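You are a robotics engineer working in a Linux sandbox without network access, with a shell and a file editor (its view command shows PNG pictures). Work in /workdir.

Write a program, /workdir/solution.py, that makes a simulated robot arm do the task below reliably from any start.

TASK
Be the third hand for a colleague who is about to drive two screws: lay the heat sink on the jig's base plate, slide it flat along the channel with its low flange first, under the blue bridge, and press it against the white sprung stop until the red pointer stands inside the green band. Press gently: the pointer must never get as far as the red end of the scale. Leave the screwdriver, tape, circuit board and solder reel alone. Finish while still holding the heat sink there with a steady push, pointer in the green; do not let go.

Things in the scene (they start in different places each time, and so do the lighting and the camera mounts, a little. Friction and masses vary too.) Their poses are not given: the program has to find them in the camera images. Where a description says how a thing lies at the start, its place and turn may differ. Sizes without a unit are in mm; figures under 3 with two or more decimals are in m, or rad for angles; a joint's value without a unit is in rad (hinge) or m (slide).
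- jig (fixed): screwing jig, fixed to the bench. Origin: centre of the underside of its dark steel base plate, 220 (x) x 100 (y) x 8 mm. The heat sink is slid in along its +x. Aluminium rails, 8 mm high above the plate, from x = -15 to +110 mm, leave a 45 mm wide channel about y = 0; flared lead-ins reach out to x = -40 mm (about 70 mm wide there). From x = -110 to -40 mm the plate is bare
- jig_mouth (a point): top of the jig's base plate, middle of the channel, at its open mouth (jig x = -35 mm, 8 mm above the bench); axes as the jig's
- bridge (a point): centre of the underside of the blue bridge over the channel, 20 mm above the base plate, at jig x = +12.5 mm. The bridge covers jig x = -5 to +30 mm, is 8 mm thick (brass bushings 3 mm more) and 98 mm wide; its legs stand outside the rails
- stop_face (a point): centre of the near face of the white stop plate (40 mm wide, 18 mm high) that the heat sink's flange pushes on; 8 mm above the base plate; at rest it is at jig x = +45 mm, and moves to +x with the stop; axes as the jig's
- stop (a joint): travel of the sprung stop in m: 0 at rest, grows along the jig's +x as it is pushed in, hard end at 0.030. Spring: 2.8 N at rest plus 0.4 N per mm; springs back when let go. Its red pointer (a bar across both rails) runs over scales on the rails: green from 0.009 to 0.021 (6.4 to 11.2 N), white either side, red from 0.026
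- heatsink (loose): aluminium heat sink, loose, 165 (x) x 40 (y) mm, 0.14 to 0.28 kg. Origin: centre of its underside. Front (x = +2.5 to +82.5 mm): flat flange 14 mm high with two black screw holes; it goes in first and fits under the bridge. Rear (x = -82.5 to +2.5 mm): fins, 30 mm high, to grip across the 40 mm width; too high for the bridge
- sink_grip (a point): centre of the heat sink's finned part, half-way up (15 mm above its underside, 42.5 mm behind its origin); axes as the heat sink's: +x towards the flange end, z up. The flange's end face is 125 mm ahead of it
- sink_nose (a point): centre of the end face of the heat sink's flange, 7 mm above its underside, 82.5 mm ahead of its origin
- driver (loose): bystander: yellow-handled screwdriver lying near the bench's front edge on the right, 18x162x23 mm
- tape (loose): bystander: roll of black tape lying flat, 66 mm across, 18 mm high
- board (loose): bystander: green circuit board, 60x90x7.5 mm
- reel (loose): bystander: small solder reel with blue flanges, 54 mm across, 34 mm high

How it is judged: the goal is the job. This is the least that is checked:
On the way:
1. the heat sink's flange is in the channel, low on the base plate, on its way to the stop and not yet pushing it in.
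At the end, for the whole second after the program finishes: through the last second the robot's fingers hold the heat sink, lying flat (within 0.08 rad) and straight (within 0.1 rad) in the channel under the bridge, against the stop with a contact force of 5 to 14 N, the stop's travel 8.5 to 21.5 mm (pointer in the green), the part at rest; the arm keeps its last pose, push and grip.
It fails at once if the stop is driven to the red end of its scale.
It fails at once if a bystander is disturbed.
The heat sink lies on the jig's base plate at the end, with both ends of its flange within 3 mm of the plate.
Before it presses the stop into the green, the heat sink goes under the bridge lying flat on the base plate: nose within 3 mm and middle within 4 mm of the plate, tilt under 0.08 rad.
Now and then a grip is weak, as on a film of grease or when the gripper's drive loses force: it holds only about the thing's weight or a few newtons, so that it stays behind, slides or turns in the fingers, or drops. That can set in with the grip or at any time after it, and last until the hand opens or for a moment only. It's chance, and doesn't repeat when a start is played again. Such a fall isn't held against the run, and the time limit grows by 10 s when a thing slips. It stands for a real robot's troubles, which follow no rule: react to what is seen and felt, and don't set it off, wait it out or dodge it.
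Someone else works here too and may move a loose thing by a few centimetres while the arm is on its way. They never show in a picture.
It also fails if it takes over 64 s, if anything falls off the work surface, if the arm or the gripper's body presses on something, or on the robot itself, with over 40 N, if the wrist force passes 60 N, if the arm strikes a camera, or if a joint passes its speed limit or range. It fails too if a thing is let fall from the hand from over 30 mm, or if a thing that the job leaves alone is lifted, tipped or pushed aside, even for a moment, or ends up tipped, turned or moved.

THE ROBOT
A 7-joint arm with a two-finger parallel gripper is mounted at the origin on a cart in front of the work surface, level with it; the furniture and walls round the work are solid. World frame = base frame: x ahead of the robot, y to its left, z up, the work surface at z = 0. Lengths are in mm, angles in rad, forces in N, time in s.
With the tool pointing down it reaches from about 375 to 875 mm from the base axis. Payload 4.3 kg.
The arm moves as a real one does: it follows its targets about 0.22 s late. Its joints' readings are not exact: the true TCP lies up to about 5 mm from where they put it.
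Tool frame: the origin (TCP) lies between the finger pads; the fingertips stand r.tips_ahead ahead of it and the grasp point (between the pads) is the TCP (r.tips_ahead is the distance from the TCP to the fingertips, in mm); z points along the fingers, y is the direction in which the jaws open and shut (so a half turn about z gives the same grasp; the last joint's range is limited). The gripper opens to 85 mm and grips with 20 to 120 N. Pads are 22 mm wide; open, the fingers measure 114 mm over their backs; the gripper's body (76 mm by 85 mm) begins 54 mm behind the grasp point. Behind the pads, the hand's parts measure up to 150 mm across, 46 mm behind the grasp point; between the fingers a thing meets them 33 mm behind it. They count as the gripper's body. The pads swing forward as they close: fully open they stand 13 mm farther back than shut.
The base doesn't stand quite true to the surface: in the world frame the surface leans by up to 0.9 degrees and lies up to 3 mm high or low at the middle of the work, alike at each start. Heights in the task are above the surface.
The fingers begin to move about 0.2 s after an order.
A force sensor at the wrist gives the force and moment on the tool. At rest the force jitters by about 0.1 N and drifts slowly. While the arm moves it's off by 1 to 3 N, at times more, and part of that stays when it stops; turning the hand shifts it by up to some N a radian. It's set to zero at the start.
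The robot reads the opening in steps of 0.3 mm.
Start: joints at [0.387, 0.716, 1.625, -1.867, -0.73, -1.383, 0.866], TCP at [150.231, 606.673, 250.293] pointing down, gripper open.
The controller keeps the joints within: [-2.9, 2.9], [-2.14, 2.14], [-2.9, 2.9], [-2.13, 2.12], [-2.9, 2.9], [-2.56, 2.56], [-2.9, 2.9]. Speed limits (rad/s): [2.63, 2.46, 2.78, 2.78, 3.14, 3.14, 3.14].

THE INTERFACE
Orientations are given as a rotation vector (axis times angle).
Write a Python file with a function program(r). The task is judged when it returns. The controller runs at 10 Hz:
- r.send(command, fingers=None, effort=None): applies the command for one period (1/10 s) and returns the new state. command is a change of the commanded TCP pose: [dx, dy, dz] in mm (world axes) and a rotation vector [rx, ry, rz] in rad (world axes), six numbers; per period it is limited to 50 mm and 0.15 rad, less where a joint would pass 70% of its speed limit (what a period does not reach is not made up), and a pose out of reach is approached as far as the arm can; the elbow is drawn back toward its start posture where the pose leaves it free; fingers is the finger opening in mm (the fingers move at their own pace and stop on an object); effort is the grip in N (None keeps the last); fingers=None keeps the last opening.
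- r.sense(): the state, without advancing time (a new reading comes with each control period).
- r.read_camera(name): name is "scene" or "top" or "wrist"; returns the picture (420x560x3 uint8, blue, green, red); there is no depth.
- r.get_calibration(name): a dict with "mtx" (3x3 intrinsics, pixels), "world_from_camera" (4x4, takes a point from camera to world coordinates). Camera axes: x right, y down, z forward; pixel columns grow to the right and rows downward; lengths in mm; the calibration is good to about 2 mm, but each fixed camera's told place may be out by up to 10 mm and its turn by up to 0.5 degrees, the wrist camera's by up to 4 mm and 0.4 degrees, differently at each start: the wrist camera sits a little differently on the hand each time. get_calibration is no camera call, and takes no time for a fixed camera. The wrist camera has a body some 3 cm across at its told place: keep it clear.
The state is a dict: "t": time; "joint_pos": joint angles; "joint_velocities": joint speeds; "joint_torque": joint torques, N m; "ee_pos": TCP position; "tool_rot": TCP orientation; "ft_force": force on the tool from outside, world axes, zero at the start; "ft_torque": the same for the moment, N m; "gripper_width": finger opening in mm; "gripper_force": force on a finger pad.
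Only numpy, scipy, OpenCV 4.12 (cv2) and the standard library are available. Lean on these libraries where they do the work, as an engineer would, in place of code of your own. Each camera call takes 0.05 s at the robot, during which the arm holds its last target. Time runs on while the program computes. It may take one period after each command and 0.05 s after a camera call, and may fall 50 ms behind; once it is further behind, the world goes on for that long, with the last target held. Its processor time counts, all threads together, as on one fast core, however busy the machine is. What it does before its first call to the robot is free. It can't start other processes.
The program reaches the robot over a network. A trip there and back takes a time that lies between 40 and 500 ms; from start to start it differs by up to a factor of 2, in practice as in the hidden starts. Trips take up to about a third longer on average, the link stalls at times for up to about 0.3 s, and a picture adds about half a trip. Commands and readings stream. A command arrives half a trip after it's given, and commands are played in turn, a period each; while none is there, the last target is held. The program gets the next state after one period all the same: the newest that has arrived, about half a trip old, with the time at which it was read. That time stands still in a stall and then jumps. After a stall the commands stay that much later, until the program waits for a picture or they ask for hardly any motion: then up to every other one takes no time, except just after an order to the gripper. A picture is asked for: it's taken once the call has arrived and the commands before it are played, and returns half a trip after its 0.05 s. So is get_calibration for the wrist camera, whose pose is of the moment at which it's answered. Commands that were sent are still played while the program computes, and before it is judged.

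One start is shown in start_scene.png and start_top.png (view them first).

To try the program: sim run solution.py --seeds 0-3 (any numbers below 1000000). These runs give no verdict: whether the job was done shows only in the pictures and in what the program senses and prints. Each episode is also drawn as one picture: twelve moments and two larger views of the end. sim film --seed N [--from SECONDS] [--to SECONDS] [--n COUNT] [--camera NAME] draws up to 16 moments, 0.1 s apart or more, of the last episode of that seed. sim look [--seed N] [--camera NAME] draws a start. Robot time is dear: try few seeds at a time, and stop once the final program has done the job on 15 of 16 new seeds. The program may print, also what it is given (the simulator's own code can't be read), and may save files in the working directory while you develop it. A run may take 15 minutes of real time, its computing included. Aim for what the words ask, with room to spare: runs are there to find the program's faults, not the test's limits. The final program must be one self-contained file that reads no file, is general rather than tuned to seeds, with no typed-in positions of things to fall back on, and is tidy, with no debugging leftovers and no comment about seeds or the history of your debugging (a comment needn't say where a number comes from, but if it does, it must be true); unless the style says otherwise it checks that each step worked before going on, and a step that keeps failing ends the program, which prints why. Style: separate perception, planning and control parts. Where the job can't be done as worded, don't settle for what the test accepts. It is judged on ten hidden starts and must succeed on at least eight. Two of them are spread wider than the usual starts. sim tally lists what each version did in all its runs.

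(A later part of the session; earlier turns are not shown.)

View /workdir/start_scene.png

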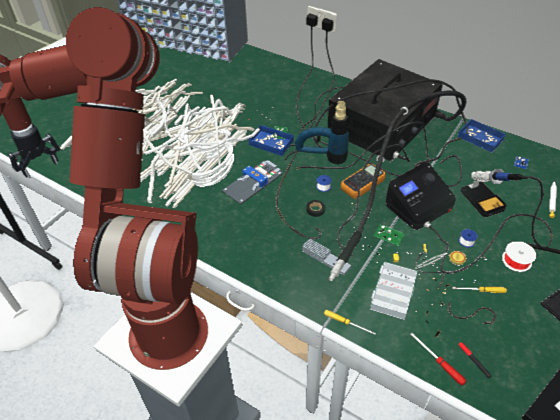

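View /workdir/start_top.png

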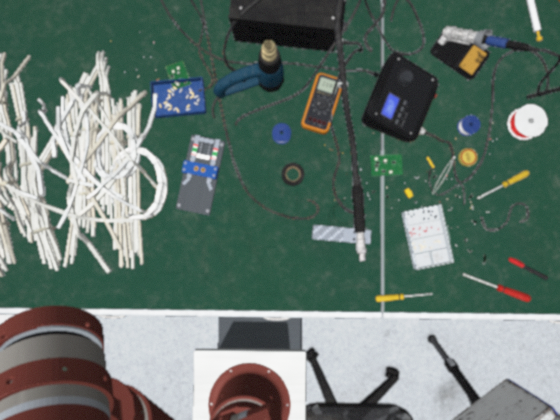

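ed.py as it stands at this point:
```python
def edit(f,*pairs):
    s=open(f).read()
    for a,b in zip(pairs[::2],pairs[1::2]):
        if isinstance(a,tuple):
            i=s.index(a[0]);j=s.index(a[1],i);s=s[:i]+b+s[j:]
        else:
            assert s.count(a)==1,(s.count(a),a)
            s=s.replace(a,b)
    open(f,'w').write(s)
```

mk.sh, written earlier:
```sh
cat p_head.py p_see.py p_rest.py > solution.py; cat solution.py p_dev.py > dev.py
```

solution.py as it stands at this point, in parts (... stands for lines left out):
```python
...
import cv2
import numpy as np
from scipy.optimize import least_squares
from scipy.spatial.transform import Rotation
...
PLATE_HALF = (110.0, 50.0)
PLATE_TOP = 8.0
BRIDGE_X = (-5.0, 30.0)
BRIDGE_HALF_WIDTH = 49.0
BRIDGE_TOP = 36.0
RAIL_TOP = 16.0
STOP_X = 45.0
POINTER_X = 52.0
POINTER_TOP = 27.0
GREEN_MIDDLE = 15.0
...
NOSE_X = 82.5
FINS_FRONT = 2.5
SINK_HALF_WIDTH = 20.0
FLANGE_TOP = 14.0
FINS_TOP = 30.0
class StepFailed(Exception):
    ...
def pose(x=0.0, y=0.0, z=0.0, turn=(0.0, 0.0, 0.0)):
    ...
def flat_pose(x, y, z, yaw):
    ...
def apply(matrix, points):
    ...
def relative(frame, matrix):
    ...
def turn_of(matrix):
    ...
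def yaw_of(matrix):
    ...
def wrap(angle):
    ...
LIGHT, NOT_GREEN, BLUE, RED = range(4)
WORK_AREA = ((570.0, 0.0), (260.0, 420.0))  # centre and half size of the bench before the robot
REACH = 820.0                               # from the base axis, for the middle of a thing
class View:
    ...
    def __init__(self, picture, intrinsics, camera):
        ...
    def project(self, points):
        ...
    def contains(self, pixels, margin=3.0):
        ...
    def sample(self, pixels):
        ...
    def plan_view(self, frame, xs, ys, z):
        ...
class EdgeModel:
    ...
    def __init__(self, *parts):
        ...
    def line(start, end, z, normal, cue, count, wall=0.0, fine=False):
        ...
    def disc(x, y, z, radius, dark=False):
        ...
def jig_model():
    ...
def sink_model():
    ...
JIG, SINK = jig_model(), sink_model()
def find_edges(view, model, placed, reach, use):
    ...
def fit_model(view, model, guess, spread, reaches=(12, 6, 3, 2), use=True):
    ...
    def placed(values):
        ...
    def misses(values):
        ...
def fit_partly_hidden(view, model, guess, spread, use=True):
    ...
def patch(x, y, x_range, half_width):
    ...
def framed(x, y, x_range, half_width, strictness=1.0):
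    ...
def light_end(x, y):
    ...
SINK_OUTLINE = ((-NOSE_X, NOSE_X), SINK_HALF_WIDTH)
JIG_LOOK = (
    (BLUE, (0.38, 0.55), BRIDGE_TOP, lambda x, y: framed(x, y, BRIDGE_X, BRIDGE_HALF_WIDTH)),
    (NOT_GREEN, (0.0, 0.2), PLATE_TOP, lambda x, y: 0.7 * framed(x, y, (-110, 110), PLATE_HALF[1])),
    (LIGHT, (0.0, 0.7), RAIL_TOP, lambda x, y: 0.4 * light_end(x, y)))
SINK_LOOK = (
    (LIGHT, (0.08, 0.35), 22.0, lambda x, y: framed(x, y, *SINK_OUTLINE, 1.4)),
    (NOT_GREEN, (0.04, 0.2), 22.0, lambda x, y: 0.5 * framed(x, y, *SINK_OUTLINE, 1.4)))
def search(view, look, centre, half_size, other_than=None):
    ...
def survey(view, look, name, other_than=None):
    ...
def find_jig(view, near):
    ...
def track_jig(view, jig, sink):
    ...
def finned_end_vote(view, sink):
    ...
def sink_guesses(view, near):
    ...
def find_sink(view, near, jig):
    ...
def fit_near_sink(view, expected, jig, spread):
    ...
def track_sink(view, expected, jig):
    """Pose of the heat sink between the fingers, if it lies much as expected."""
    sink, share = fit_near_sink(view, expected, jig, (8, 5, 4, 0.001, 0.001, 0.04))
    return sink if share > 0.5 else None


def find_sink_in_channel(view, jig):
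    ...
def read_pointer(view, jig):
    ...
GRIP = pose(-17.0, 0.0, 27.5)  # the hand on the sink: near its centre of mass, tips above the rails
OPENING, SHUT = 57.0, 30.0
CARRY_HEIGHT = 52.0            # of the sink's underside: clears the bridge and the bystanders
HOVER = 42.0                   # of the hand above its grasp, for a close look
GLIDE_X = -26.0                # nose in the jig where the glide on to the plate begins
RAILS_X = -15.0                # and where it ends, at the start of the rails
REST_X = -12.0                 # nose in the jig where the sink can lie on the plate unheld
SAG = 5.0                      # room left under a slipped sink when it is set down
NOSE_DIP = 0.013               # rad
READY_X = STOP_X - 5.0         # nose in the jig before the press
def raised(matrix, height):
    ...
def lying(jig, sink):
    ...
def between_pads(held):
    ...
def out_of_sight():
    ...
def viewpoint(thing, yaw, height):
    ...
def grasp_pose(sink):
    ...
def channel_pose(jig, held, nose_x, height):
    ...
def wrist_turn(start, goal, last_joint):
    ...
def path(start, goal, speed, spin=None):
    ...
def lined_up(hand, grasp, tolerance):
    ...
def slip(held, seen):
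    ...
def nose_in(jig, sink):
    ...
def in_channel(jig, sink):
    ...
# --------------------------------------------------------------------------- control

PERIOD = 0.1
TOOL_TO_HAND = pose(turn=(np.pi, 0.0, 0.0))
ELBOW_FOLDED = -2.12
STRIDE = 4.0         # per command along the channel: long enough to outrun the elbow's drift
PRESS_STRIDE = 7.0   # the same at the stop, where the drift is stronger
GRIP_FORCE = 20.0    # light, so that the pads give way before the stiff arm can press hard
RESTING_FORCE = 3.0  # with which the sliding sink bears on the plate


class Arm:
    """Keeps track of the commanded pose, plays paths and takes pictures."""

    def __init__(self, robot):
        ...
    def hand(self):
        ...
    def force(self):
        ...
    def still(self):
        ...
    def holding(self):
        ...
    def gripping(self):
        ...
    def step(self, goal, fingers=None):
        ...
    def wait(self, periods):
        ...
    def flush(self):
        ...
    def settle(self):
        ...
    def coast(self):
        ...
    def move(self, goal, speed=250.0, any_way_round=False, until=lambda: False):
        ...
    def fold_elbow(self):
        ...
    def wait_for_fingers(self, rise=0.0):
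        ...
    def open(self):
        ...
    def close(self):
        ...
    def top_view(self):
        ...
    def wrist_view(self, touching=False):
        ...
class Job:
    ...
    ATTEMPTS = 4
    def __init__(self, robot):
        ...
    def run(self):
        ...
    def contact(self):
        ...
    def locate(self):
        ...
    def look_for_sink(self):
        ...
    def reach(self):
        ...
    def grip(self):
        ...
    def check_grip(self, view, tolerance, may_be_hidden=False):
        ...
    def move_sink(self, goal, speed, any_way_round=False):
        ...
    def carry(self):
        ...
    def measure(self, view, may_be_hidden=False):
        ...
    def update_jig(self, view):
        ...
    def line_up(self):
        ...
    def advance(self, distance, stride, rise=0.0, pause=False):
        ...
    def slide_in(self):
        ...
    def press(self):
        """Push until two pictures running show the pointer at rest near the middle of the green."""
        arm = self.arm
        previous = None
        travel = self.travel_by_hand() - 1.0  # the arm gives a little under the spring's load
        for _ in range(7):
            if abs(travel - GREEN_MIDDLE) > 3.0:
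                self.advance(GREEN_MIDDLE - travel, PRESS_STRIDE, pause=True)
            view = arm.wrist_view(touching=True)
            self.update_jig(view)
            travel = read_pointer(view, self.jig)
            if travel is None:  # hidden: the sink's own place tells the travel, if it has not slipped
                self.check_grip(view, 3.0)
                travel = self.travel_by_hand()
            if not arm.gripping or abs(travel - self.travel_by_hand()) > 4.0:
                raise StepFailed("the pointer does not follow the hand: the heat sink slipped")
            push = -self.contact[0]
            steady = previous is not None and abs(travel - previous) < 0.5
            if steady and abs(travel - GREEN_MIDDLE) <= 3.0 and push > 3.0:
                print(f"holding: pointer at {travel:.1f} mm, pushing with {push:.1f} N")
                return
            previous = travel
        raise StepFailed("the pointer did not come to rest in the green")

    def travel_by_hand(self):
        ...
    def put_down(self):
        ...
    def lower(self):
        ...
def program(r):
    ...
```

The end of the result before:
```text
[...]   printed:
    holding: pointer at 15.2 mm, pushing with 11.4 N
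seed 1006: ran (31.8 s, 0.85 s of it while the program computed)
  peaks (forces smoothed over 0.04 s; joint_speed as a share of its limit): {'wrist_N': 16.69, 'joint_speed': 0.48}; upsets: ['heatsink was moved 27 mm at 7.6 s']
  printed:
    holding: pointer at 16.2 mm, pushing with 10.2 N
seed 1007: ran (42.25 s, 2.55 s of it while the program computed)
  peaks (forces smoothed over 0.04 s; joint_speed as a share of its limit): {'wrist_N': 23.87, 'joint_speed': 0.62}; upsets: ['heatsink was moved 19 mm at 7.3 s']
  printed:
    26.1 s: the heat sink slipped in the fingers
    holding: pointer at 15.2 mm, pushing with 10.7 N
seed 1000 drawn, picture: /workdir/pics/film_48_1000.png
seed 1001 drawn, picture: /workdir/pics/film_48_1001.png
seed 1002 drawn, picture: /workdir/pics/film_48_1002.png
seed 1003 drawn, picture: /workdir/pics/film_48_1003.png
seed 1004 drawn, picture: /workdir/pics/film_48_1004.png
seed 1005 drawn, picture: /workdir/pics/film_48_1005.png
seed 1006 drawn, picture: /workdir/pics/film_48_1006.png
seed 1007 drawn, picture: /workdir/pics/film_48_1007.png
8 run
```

```bash
cd /workdir; for s in 1004 1002; do sim run dev.py --seeds $s; done | tee out.txt | grep -e LOG -e hold -e peaks; python3 - $(grep LOG out.txt | awk '{print $2}') 6c71e 9e266 e9ff5 <<'E'
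import pickle,sys,numpy as np
np.set_printoptions(precision=1,suppress=True,linewidth=220)
for n in sys.argv[1:]:
    log,pics,cal,calls=pickle.load(open(f'd/r_{n}.pkl','rb'));print(n)
    ev=sorted([(s['t'],' ',s) for c,_,s in log]+[(s['t'],'P',s) for _,_,s in pics],key=lambda x:x[0])
    for t,m,s in ev[-11:]: print(m,round(t,1),s['ee_pos'].round(2).tolist(),'F',s['ft_force'],'q',s['joint_pos'][1:4].round(4).tolist(),'v',(s['joint_velocities']*1e3).round(),'tau',s['joint_torque'][:6].round())
E
sim film --seed 1007 --from 19 --to 31 --n 12 --camera wrist
```

```text
  peaks (forces smoothed over 0.04 s; joint_speed as a share of its limit): {'wrist_N': 36.41, 'joint_speed': 0.59}; upsets: ['heatsink was moved 32 mm at 3.9 s']
    LOG a804a
    holding: pointer at 15.0 mm, pushing with 13.8 N
  peaks (forces smoothed over 0.04 s; joint_speed as a share of its limit): {'wrist_N': 30.31, 'joint_speed': 0.68}
    LOG 9aad9
    holding: pointer at 14.1 mm, pushing with 14.5 N
a804a
  33.5 [550.95, 91.63, 41.81] F [-1.6 -0.8  1.1] q [0.6861, 0.5905, -2.0225] v [-26.  45.  31. 107.  -0. -79. -40.] tau [-24. -67.  17.  38.  -1.  -6.]
  33.6 [554.9, 91.52, 41.82] F [-2.  -0.8  1.1] q [0.6908, 0.5937, -2.0118] v [-25.  48.  31. 107.  -0. -78. -40.] tau [-24. -68.  17.  38.   1.  -6.]
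  33.7 [558.44, 91.4, 41.8] F [-1.8 -0.7  1.4] q [0.6951, 0.5965, -2.0021] v [-24.  46.  30. 103.  -0. -77. -38.] tau [-23. -70.  17.  38.   2.  -6.]
  33.8 [562.79, 91.22, 41.79] F [-2.3 -0.4  1.9] q [0.7005, 0.5999, -1.99] v [-23.  46.  29. 104.   0. -79. -38.] tau [-24. -69.  18.  39.   3.  -6.]
  33.9 [566.26, 91.08, 41.8] F [-2.1 -0.9  1.4] q [0.7048, 0.6026, -1.9803] v [-24.  48.  31. 106.  -0. -80. -36.] tau [-25. -69.  18.  39.   3.  -6.]
P 34.6 [580.44, 91.38, 41.85] F [-4.5  0.  10.5] q [0.7236, 0.622, -1.9402] v [ 1.  1.  2.  2.  1. -1. -2.] tau [-24. -70.  17.  36.  -8.  -5.]
  34.8 [580.5, 91.37, 41.85] F [-4.5 -0.1 10.4] q [0.7237, 0.6221, -1.9401] v [ 1.  1. -0.  1. -0. -0.  1.] tau [-24. -70.  17.  36.  -8.  -5.]
  35.0 [582.52, 90.92, 41.91] F [-2.7 -0.7  2. ] q [0.7266, 0.6256, -1.9343] v [-33.  41.  48.  81. -34. -73.  -8.] tau [-28. -60.  22.  46.  -8.  -6.]
  35.3 [589.72, 90.65, 41.9] F [-9.2  1.1 12.4] q [0.7363, 0.6378, -1.9162] v [-43.  42.  65.  78. -36. -78.   0.] tau [-28. -61.  19.  43.  -9.  -3.]
P 36.2 [601.41, 90.2, 41.94] F [-15.1   0.4  23.3] q [0.7533, 0.6642, -1.8871] v [ 0.  0. -1. -1. -1.  1. -0.] tau [-26. -69.  18.  44.  -9.  -2.]
P 36.9 [601.41, 90.2, 41.94] F [-15.1   0.3  23.1] q [0.7533, 0.6642, -1.8871] v [-0.  0. -0. -1. -0.  0. -0.] tau [-26. -69.  18.  44.  -9.  -2.]
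9aad9
  26.7 [443.17, 41.66, 40.6] F [-3.  -0.7  1.1] q [0.6801, -0.0919, -2.0498] v [-23.  29.   4.  98. -25. -58.  10.] tau [-25. -58.   4.  39.  -7.  -6.]
  26.8 [446.84, 41.68, 40.67] F [-2.4 -0.6  1.1] q [0.6828, -0.0914, -2.0412] v [-26.  35.   7. 107. -25. -63.   9.] tau [-24. -61.   4.  35.  -7.  -6.]
  26.9 [451.7, 41.58, 40.6] F [-2.2 -0.7  1.6] q [0.6869, -0.0905, -2.0291] v [-26.  35.   8.  99. -26. -65.  10.] tau [-23. -65.   4.  34.  -7.  -6.]
  27.0 [455.68, 41.35, 40.49] F [-2.4 -0.5  1.9] q [0.6907, -0.0898, -2.0186] v [-26.  34.   6.  97. -26. -65.   9.] tau [-23. -66.   4.  35.  -7.  -6.]
  27.1 [459.1, 41.17, 40.47] F [-2.6 -1.   1.8] q [0.6938, -0.0892, -2.0097] v [-25.  32.   8.  99. -25. -65.  10.] tau [-23. -66.   4.  36.  -7.  -6.]
P 28.3 [481.67, 40.42, 40.55] F [-2.5 -0.5  1.4] q [0.7122, -0.0803, -1.9535] v [ 1.  0.  0.  1.  0. -0.  0.] tau [-20. -67.   3.  34.  -7.  -5.]
  28.4 [481.7, 40.42, 40.56] F [-2.5 -0.8  1.4] q [0.7123, -0.0803, -1.9534] v [-1.  0.  0.  0.  1.  1. -0.] tau [-20. -66.   3.  34.  -7.  -6.]
  28.8 [483.53, 40.27, 40.51] F [-3.1 -0.9  4.1] q [0.7141, -0.0784, -1.948] v [-33.  23.  30.  76. -56. -54.  29.] tau [-28. -63.   6.  42.  -7.  -5.]
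  29.1 [489.26, 40.12, 40.52] F [-10.4   1.1  15.8] q [0.7181, -0.072, -1.9342] v [-38.  13.  38.  51. -71. -43.  49.] tau [-34. -56.  10.  47. -10.  -3.]
P 30.2 [501.65, 39.49, 40.57] F [-16.  -0.  18.] q [0.7244, -0.0503, -1.9082] v [-0. -1. -0. -2. -1.  0. -1.] tau [-24. -65.   6.  42.  -8.  -1.]
P 31.1 [501.66, 39.49, 40.57] F [-16.   -0.   17.9] q [0.7244, -0.0503, -1.9082] v [-0.  0. -1.  1.  2. -1. -0.] tau [-24. -65.   6.  42.  -8.  -1.]
6c71e
  25.2 [558.7, 83.93, 41.61] F [-2.7  1.1  0.1] q [0.6927, 0.5947, -2.0099] v [-26.  47.  32. 107.  -0. -79. -41.] tau [-24. -69.  17.  38.   4.  -6.]
  25.4 [563.26, 83.66, 41.6] F [-2.8  1.   0.4] q [0.6982, 0.5983, -1.9974] v [-25.  48.  31. 107.  -0. -79. -39.] tau [-24. -70.  17.  39.   6.  -6.]
  25.4 [567.0, 83.53, 41.58] F [-3.2  1.2  1.1] q [0.703, 0.6015, -1.9866] v [-25.  49.  32. 107.  15. -81. -41.] tau [-24. -70.  18.  39.   5.  -6.]
P 26.2 [583.35, 83.49, 41.6] F [-3.9  2.1  8.3] q [0.7246, 0.6228, -1.9404] v [ 0.  2.  1.  1.  0. -3. -1.] tau [-24. -71.  17.  36.  -7.  -5.]
  26.3 [583.4, 83.48, 41.6] F [-3.8  2.   7.9] q [0.7247, 0.6229, -1.9401] v [ 1.  1. -0.  0. -0. -1. -1.] tau [-24. -71.  17.  36.  -7.  -5.]
  26.7 [585.41, 83.04, 41.65] F [-2.7  1.6  0.9] q [0.7274, 0.6271, -1.9353] v [-30.  28.  41.  47. -43. -42.   1.] tau [-23. -71.  18.  38.  -8.  -5.]
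  27.0 [589.36, 82.63, 41.67] F [-7.1  2.2  6.2] q [0.7323, 0.6349, -1.927] v [-30.  24.  46.  39. -29. -54.  -0.] tau [-28. -64.  22.  42.  -8.  -6.]
  27.3 [593.23, 82.28, 41.69] F [-9.1  2.3  8.5] q [0.7382, 0.6458, -1.9175] v [-37.  26.  53.  39. -37. -54.   1.] tau [-28. -65.  22.  43.  -9.  -5.]
  27.6 [597.49, 81.96, 41.73] F [-10.7   2.6   8.7] q [0.7446, 0.6588, -1.9079] v [-41.  28.  62.  38. -43. -57.  15.] tau [-28. -67.  22.  44.  -9.  -4.]
P 28.6 [604.56, 81.7, 41.8] F [-13.4   2.1  14.4] q [0.7558, 0.6832, -1.8927] v [ 0.  0. -0. -0. -0.  1. -1.] tau [-25. -73.  19.  42. -10.  -3.]
P 29.3 [604.56, 81.7, 41.8] F [-13.4   1.9  14.3] q [0.7558, 0.6833, -1.8927] v [-0.  1. -1.  1.  2.  1. -0.] tau [-25. -73.  19.  43.  -9.  -3.]
9e266
  27.4 [443.21, 48.26, 35.74] F [1.1 0.7 0.4] q [0.7178, -0.1732, -2.0193] v [  4.  35.  -3. 101. -25. -66.  37.] tau [ 24. -66. -25.  34.  -7.  -6.]
  27.5 [446.66, 49.22, 35.73] F [1.  0.6 1.1] q [0.721, -0.1734, -2.01] v [  3.  35.  -2. 101. -25. -66.  36.] tau [ 24. -66. -25.  35.  -7.  -6.]
  27.6 [450.1, 50.19, 35.73] F [1.3 0.7 0.8] q [0.7242, -0.1735, -2.0008] v [  4.  35.  -0. 101. -24. -66.  35.] tau [ 24. -67. -25.  35.  -7.  -6.]
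P 28.8 [468.78, 55.65, 35.93] F [1.5 1.6 0.1] q [0.7396, -0.1694, -1.9526] v [-6.  1.  1. -1. -1. -1.  1.] tau [-22. -70.   1.  33.  -7.  -5.]
  28.9 [468.82, 55.42, 35.92] F [1.7 1.7 0.2] q [0.7396, -0.1693, -1.9526] v [-2. -0.  0. -0.  0.  1. -0.] tau [-23. -69.   1.  33.  -7.  -5.]
  29.3 [469.79, 55.55, 35.82] F [1.  0.7 0.5] q [0.7405, -0.1677, -1.95] v [-15.  11.  25.  41. -48. -32.  36.] tau [-25. -68.   4.  39.  -8.  -5.]
  29.6 [473.55, 56.53, 35.78] F [0.7 0.6 1.1] q [0.7423, -0.1624, -1.942] v [-18.   4.  29.  31. -63. -30.  49.] tau [-26. -68.   6.  40.  -8.  -5.]
  30.0 [477.78, 57.82, 35.7] F [-3.7 -0.7  1.7] q [0.7437, -0.1536, -1.9334] v [-23.   3.  41.  33. -67. -20.  57.] tau [-23. -72.   3.  39.  -7.  -4.]
  30.4 [481.33, 58.82, 35.73] F [-5.1 -0.7  2.6] q [0.7442, -0.145, -1.927] v [-28.   0.  48.  29. -79. -19.  66.] tau [-25. -70.   5.  41.  -8.  -3.]
P 31.5 [487.46, 60.44, 35.72] F [-11.1  -1.5  15. ] q [0.7445, -0.127, -1.9169] v [-0. -0.  0. -0.  0.  1.  0.] tau [-23. -73.   5.  41.  -7.  -1.]
P 32.4 [487.46, 60.44, 35.72] F [-11.2  -1.6  15. ] q [0.7445, -0.127, -1.9169] v [-1.  1.  0.  0.  1.  1.  0.] tau [-23. -73.   5.  41.  -7.  -1.]
e9ff5
  25.9 [452.13, 133.21, 37.32] F [-1.8  0.5  1.8] q [0.6848, -0.015, -2.0258] v [-35.  32.  13.  99. -23. -66.   0.] tau [-24. -65.   5.  35.  -7.  -6.]
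  26.0 [457.32, 133.61, 37.34] F [-2.   0.6  1.6] q [0.689, -0.0132, -2.0126] v [-35.  33.  14.  99. -24. -67. -15.] tau [-24. -66.   5.  36.  -7.  -6.]
  26.1 [461.54, 133.92, 37.36] F [-1.8  0.8  2.3] q [0.6925, -0.0116, -2.0019] v [-35.  33.  14.  99. -23. -66.   0.] tau [-24. -66.   5.  36.  -7.  -6.]
P 26.9 [477.89, 135.02, 37.39] F [-0.2  0.9  1.5] q [0.7062, -0.0039, -1.9606] v [-0. -0. -1.  1. -1. -5. -0.] tau [-22. -73.   5.  37.  -7.  -6.]
  27.0 [478.09, 135.1, 37.51] F [-1.6  0.5  1.4] q [0.7062, -0.0039, -1.9599] v [ 1. -0.  0.  8.  0. -3.  3.] tau [-23. -72.   5.  34.  -7.  -5.]
  27.3 [479.19, 135.27, 37.63] F [-1.6  0.7  0.9] q [0.7066, -0.0028, -1.9577] v [-24.  10.  22.  37. -35. -35.  16.] tau [-30. -62.   8.  43.  -8.  -6.]
  27.6 [484.33, 135.4, 37.43] F [-5.1  0.2  2.3] q [0.7104, 0.004, -1.9462] v [-32.   8.  33.  36. -49. -39.  18.] tau [-24. -70.   7.  38.  -7.  -5.]
  27.9 [487.39, 135.66, 37.4] F [-6.2  1.6  2.2] q [0.7121, 0.0093, -1.94] v [-29.   7.  30.  29. -52. -30.  34.] tau [-32. -69.  10.  44. -10.  -5.]
  28.2 [492.78, 136.13, 37.39] F [-8.7  0.3  2.7] q [0.7145, 0.0215, -1.9297] v [-42.   8.  48.  35. -64. -31.  43.] tau [-22. -73.   4.  40.  -7.  -3.]
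P 29.2 [499.07, 136.6, 37.29] F [-11.3   0.3   3.3] q [0.7169, 0.0389, -1.9189] v [ 0. -1. -0. -2. -1. -1.  1.] tau [-25. -75.   5.  42.  -8.  -2.]
P 30.0 [499.08, 136.61, 37.29] F [-11.4   0.1   3.4] q [0.7169, 0.0389, -1.9189] v [-1. -1.  1.  0.  0.  1.  0.] tau [-25. -74.   5.  42.  -8.  -2.]
picture: /workdir/pics/part_2_1007.png
```

View /workdir/pics/part_2_1007.png

```bash
cd /workdir; python3 - <<'E'
from ed import edit
edit('p_rest.py',"                self.advance(GREEN_MIDDLE - travel, PRESS_STRIDE, pause=True)","                stroke = GREEN_MIDDLE - travel\n                self.advance(stroke, PRESS_STRIDE, rise=PRESS_SLOPE * abs(stroke), pause=True)",
"GRIP_FORCE = ","PRESS_SLOPE = 0.02   # upwards, as the spring's load bends the wrist down\nGRIP_FORCE = ")
E
sh mk.sh; for s in 1002 1004; do sim run solution.py --seeds $s; done
```

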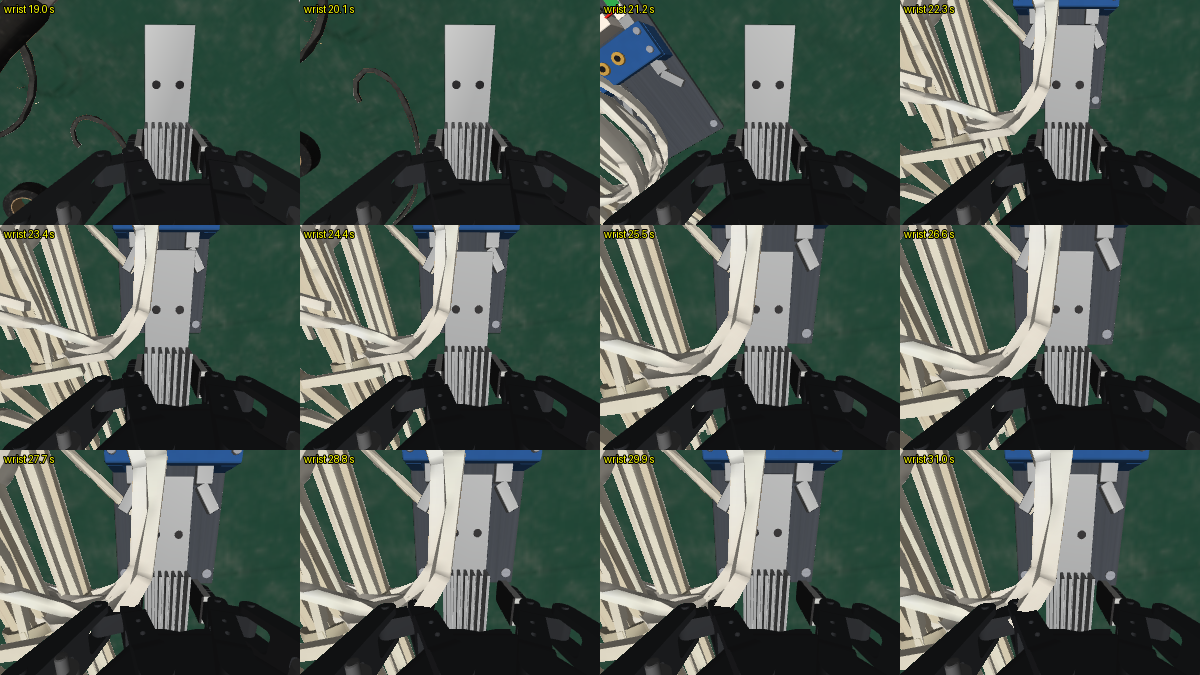

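```text
seed 1002: ran (32.5 s, 0.82 s of it while the program computed)
  peaks (forces smoothed over 0.04 s; joint_speed as a share of its limit): {'wrist_N': 22.57, 'joint_speed': 0.67}
  printed:
    holding: pointer at 14.2 mm, pushing with 10.6 N
seed 1002 drawn, picture: /workdir/pics/film_51_1002.png
1 run
seed 1004: ran (36.1 s, 1.01 s of it while the program computed)
  peaks (forces smoothed over 0.04 s; joint_speed as a share of its limit): {'wrist_N': 27.67, 'joint_speed': 0.59}; upsets: ['heatsink was moved 32 mm at 3.7 s']
  printed:
    15.3 s: the fingers lost their grip
    holding: pointer at 15.3 mm, pushing with 13.0 N
seed 1004 drawn, picture: /workdir/pics/film_52_1004.png
1 run
```

```bash
cd /workdir; python3 - <<'E'
from ed import edit
edit('p_see.py','''(8, 5, 4, 0.001, 0.001, 0.04))
''','''(8, 5, 4, 0.001, 0.001, 0.04))
    if share < 0.75:  # with one side hidden, the picture does not tell its height
        sink, share = fit_near_sink(view, expected, jig, (8, 5, 0.05, 0.001, 0.001, 0.04))
''')
E
sh mk.sh; sim run solution.py --seeds 1007; sim run solution.py --seeds 2000-2007 | grep -v -e printed: | tee f1.txt
```

```text
seed 1007: ran (53.66 s, 1.87 s of it while the program computed)
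  peaks (forces smoothed over 0.04 s; joint_speed as a share of its limit): {'wrist_N': 23.86, 'joint_speed': 0.62}; upsets: ['heatsink was moved 19 mm at 7.2 s']
  printed:
    19.1 s: the fingers lost their grip
    29.7 s: the fingers lost their grip
    holding: pointer at 14.8 mm, pushing with 9.6 N
seed 1007 drawn, picture: /workdir/pics/film_53_1007.png
1 run
seed 2000: ran (37.38 s, 0.89 s of it while the program computed)
  peaks (forces smoothed over 0.04 s; joint_speed as a share of its limit): {'wrist_N': 16.05, 'joint_speed': 0.6}; upsets: ['heatsink was moved 18 mm at 4.5 s']
    holding: pointer at 14.5 mm, pushing with 9.8 N
seed 2001: ran (35.34 s, 0.89 s of it while the program computed)
  peaks (forces smoothed over 0.04 s; joint_speed as a share of its limit): {'wrist_N': 17.87, 'joint_speed': 0.42}
    holding: pointer at 14.9 mm, pushing with 9.5 N
seed 2002: ran (38.54 s, 1.08 s of it while the program computed)
  peaks (forces smoothed over 0.04 s; joint_speed as a share of its limit): {'wrist_N': 21.52, 'joint_speed': 0.63}
    15.6 s: the fingers lost their grip
    holding: pointer at 15.1 mm, pushing with 11.3 N
seed 2003: ran (43.35 s, 7.67 s of it while the program computed)
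  peaks (forces smoothed over 0.04 s; joint_speed as a share of its limit): {'wrist_N': 17.87, 'joint_speed': 0.55}
    holding: pointer at 14.7 mm, pushing with 10.0 N
seed 2004: ran (31.22 s, 0.85 s of it while the program computed)
  peaks (forces smoothed over 0.04 s; joint_speed as a share of its limit): {'wrist_N': 15.97, 'joint_speed': 0.65}; upsets: ['heatsink was moved 35 mm at 4.0 s']
    holding: pointer at 14.7 mm, pushing with 9.6 N
seed 2005: ran (34.11 s, 0.89 s of it while the program computed)
  peaks (forces smoothed over 0.04 s; joint_speed as a share of its limit): {'wrist_N': 12.66, 'joint_speed': 0.53}; upsets: ['heatsink was moved 27 mm at 7.7 s']
    holding: pointer at 14.9 mm, pushing with 9.8 N
seed 2006: ran (29.73 s, 1.02 s of it while the program computed)
  peaks (forces smoothed over 0.04 s; joint_speed as a share of its limit): {'wrist_N': 16.04, 'joint_speed': 0.47}; upsets: ['heatsink was moved 24 mm at 4.1 s']
    holding: pointer at 15.3 mm, pushing with 10.1 N
seed 2007: ran (34.71 s, 0.84 s of it while the program computed)
  peaks (forces smoothed over 0.04 s; joint_speed as a share of its limit): {'wrist_N': 12.79, 'joint_speed': 0.51}; upsets: ['heatsink was moved 34 mm at 6.6 s']
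    holding: pointer at 15.2 mm, pushing with 10.0 N
seed 2000 drawn, picture: /workdir/pics/film_61_2000.png
seed 2001 drawn, picture: /workdir/pics/film_61_2001.png
seed 2002 drawn, picture: /workdir/pics/film_61_2002.png
seed 2003 drawn, picture: /workdir/pics/film_61_2003.png
seed 2004 drawn, picture: /workdir/pics/film_61_2004.png
seed 2005 drawn, picture: /workdir/pics/film_61_2005.png
seed 2006 drawn, picture: /workdir/pics/film_61_2006.png
seed 2007 drawn, picture: /workdir/pics/film_61_2007.png
8 run
```

```bash
cd /workdir; sim run solution.py --seeds 2008-2015 | grep -v -e printed: | tee f2.txt | grep -v drawn; python3 - <<'E'
import cv2,numpy as np,re
F=re.findall(r'/workdir/pics/\S+png',open('f1.txt').read()+open('f2.txt').read());I=[]
for f in F:
    a=cv2.resize(cv2.imread(f)[675:,:600],(440,330),interpolation=cv2.INTER_AREA);cv2.putText(a,f[-8:-4],(5,320),0,.7,(0,255,255),2);I.append(a)
cv2.imwrite('m.png',np.vstack([np.hstack(I[k:k+4]) for k in range(0,16,4)]))
E
sim tally
```

View /workdir/m.png

View /workdir/pics/film_61_2003.png

```text
seed 2008: ran (28.05 s, 0.87 s of it while the program computed)
  peaks (forces smoothed over 0.04 s; joint_speed as a share of its limit): {'wrist_N': 20.45, 'joint_speed': 0.62}
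    holding: pointer at 15.4 mm, pushing with 10.2 N
seed 2009: ran (30.27 s, 1.14 s of it while the program computed)
  peaks (forces smoothed over 0.04 s; joint_speed as a share of its limit): {'wrist_N': 25.73, 'joint_speed': 0.6}; upsets: ['heatsink was moved 31 mm at 5.2 s']
    holding: pointer at 15.4 mm, pushing with 10.1 N
seed 2010: ran (32.86 s, 0.97 s of it while the program computed)
  peaks (forces smoothed over 0.04 s; joint_speed as a share of its limit): {'wrist_N': 37.25, 'joint_speed': 0.68}
    holding: pointer at 15.2 mm, pushing with 9.4 N
seed 2011: ran (41.99 s, 0.97 s of it while the program computed)
  peaks (forces smoothed over 0.04 s; joint_speed as a share of its limit): {'wrist_N': 21.18, 'joint_speed': 0.65}; upsets: ['heatsink was moved 30 mm at 5.8 s']
    18.5 s: the heat sink was lost or caught on the way
    holding: pointer at 15.3 mm, pushing with 10.2 N
seed 2012: ran (36.07 s, 0.84 s of it while the program computed)
  peaks (forces smoothed over 0.04 s; joint_speed as a share of its limit): {'wrist_N': 21.35, 'joint_speed': 0.48}
    holding: pointer at 14.9 mm, pushing with 9.1 N
seed 2013: ran (36.65 s, 0.88 s of it while the program computed)
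  peaks (forces smoothed over 0.04 s; joint_speed as a share of its limit): {'wrist_N': 15.08, 'joint_speed': 0.62}; upsets: ['heatsink was moved 24 mm at 7.7 s']
    holding: pointer at 14.9 mm, pushing with 10.0 N
seed 2014: ran (31.78 s, 0.86 s of it while the program computed)
  peaks (forces smoothed over 0.04 s; joint_speed as a share of its limit): {'wrist_N': 17.04, 'joint_speed': 0.52}; upsets: ['heatsink was moved 28 mm at 7.4 s']
    holding: pointer at 14.9 mm, pushing with 8.6 N
seed 2015: ran (32.67 s, 0.85 s of it while the program computed)
  peaks (forces smoothed over 0.04 s; joint_speed as a share of its limit): {'wrist_N': 21.01, 'joint_speed': 0.46}; upsets: ['heatsink was moved 31 mm at 7.7 s']
    holding: pointer at 15.1 mm, pushing with 9.7 N
8 run
versions 1-7: 13 runs
version 8, dev.py: 12 runs, on seeds 9-20; peak wrist force 42 N, highest fall 0 mm, largest shift of a thing to be left alone 0 mm
version 9, inj.py: 1 runs, on seeds 21; peak wrist force 14 N, highest fall 0 mm, largest shift of a thing to be left alone 0 mm
version 10, inj.py: 1 runs, on seeds 22; peak wrist force 11 N, highest fall 11 mm, largest shift of a thing to be left alone 0 mm
version 11, inj.py: 1 runs, on seeds 23; peak wrist force 60 N, highest fall 3 mm, largest shift of a thing to be left alone 0 mm
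version 12, inj.py: 1 runs, on seeds 24; peak wrist force 26 N, highest fall 23 mm, largest shift of a thing to be left alone 0 mm
version 13, inj.py: 1 runs, on seeds 23; peak wrist force 43 N, highest fall 3 mm, largest shift of a thing to be left alone 0 mm
version 14, dev.py: 8 runs, on seeds 107,116,133,158,165,183-184,214; peak wrist force 84 N, highest fall 0 mm, largest shift of a thing to be left alone 0 mm
version 15, dev.py: 2 runs, on seeds 107,165; peak wrist force 20 N, highest fall 0 mm, largest shift of a thing to be left alone 0 mm
version 16, solution.py: 8 runs, on seeds 1000-1007; peak wrist force 37 N, highest fall 0 mm, largest shift of a thing to be left alone 0 mm
version 17, dev.py: 2 runs, on seeds 1002,1004; peak wrist force 36 N, highest fall 1 mm, largest shift of a thing to be left alone 0 mm
version 18, solution.py: 2 runs, on seeds 1002,1004; peak wrist force 28 N, highest fall 0 mm, largest shift of a thing to be left alone 0 mm
version 19, solution.py as it stands: 17 runs, on seeds 1007,2000-2015; peak wrist force 37 N, highest fall 17 mm, largest shift of a thing to be left alone 0 mm
```

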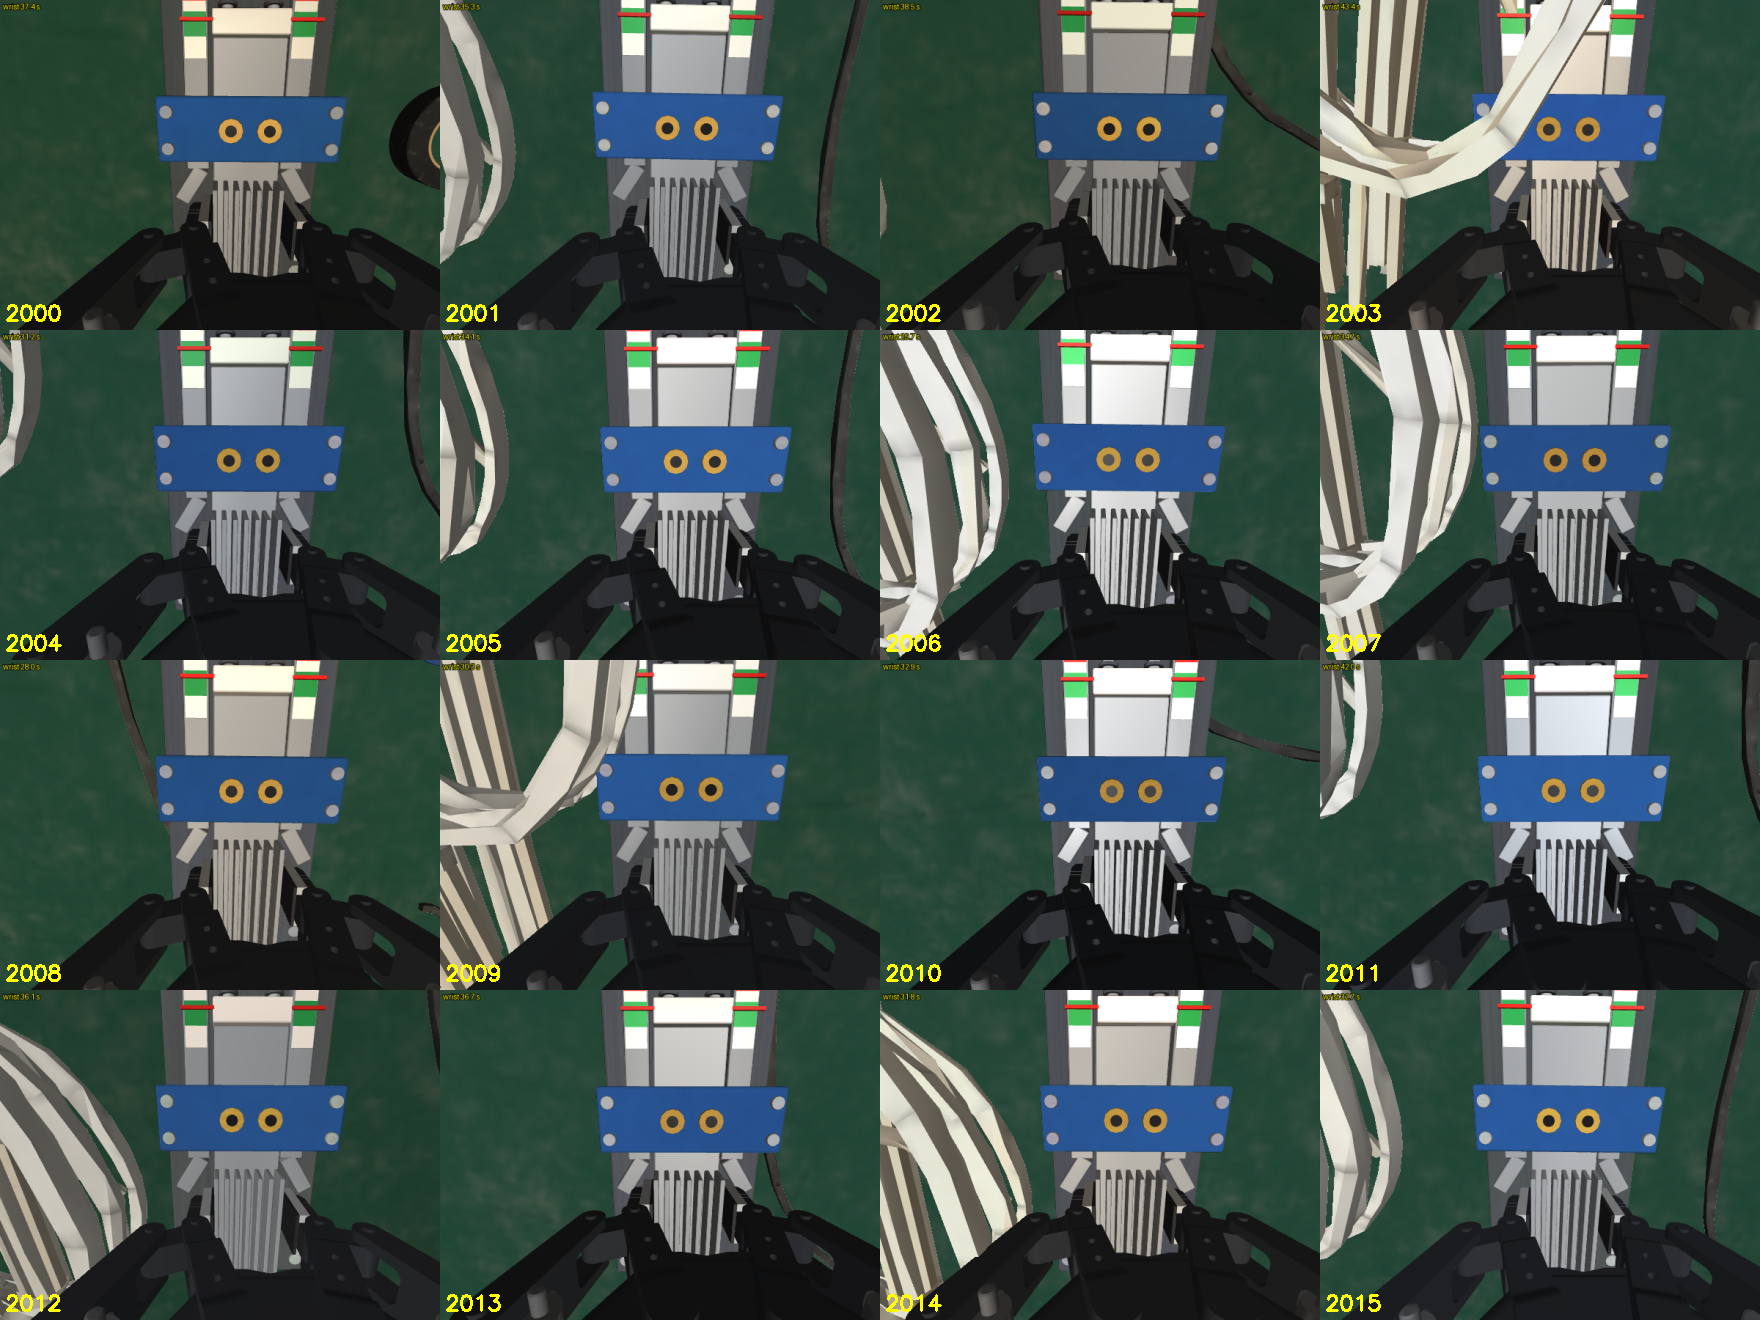

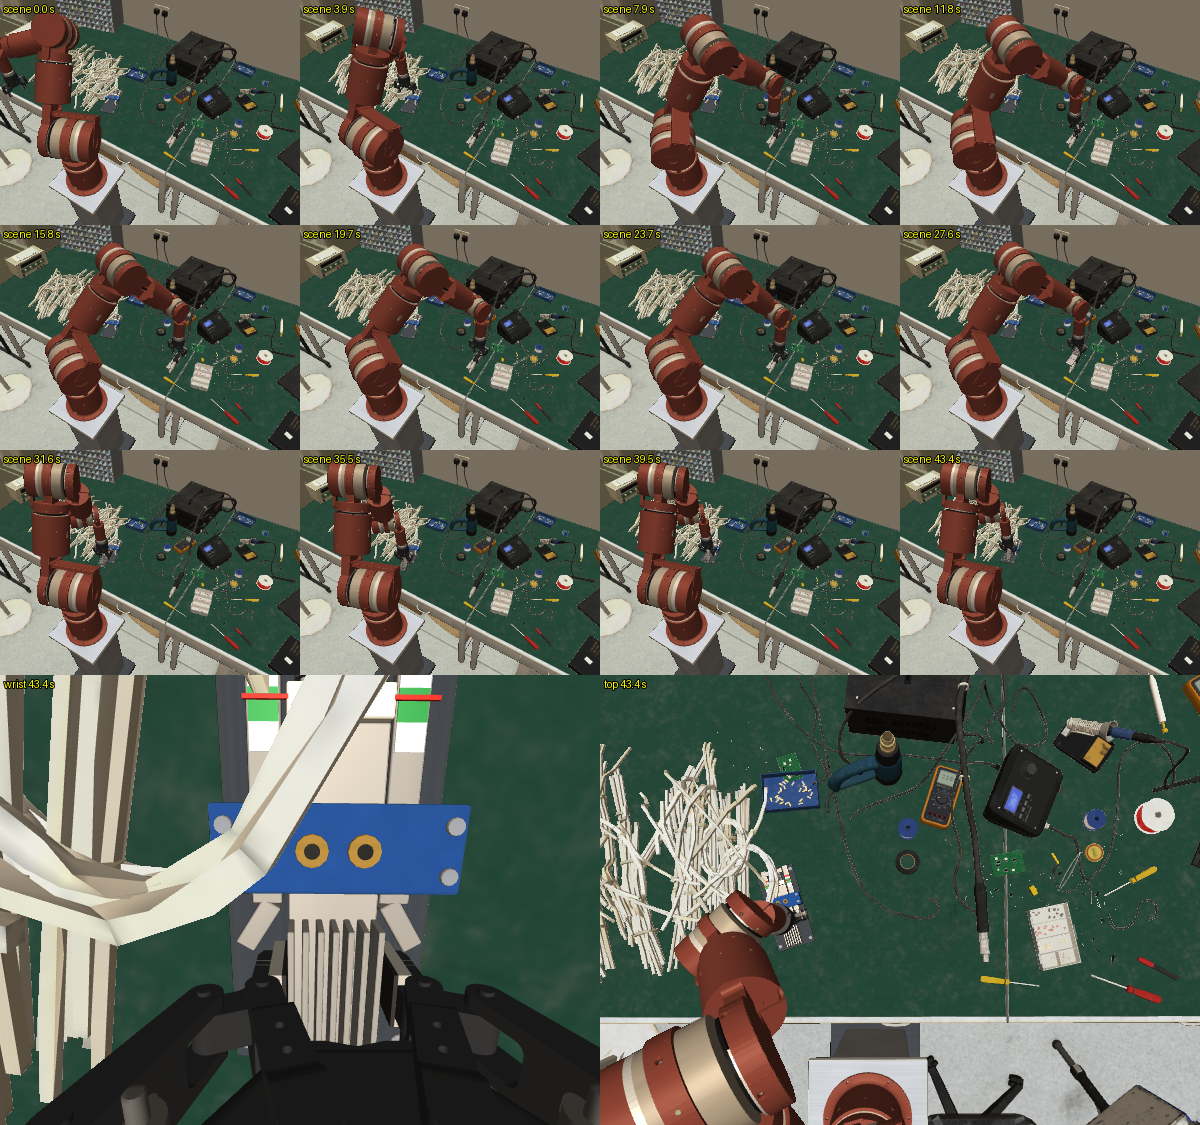

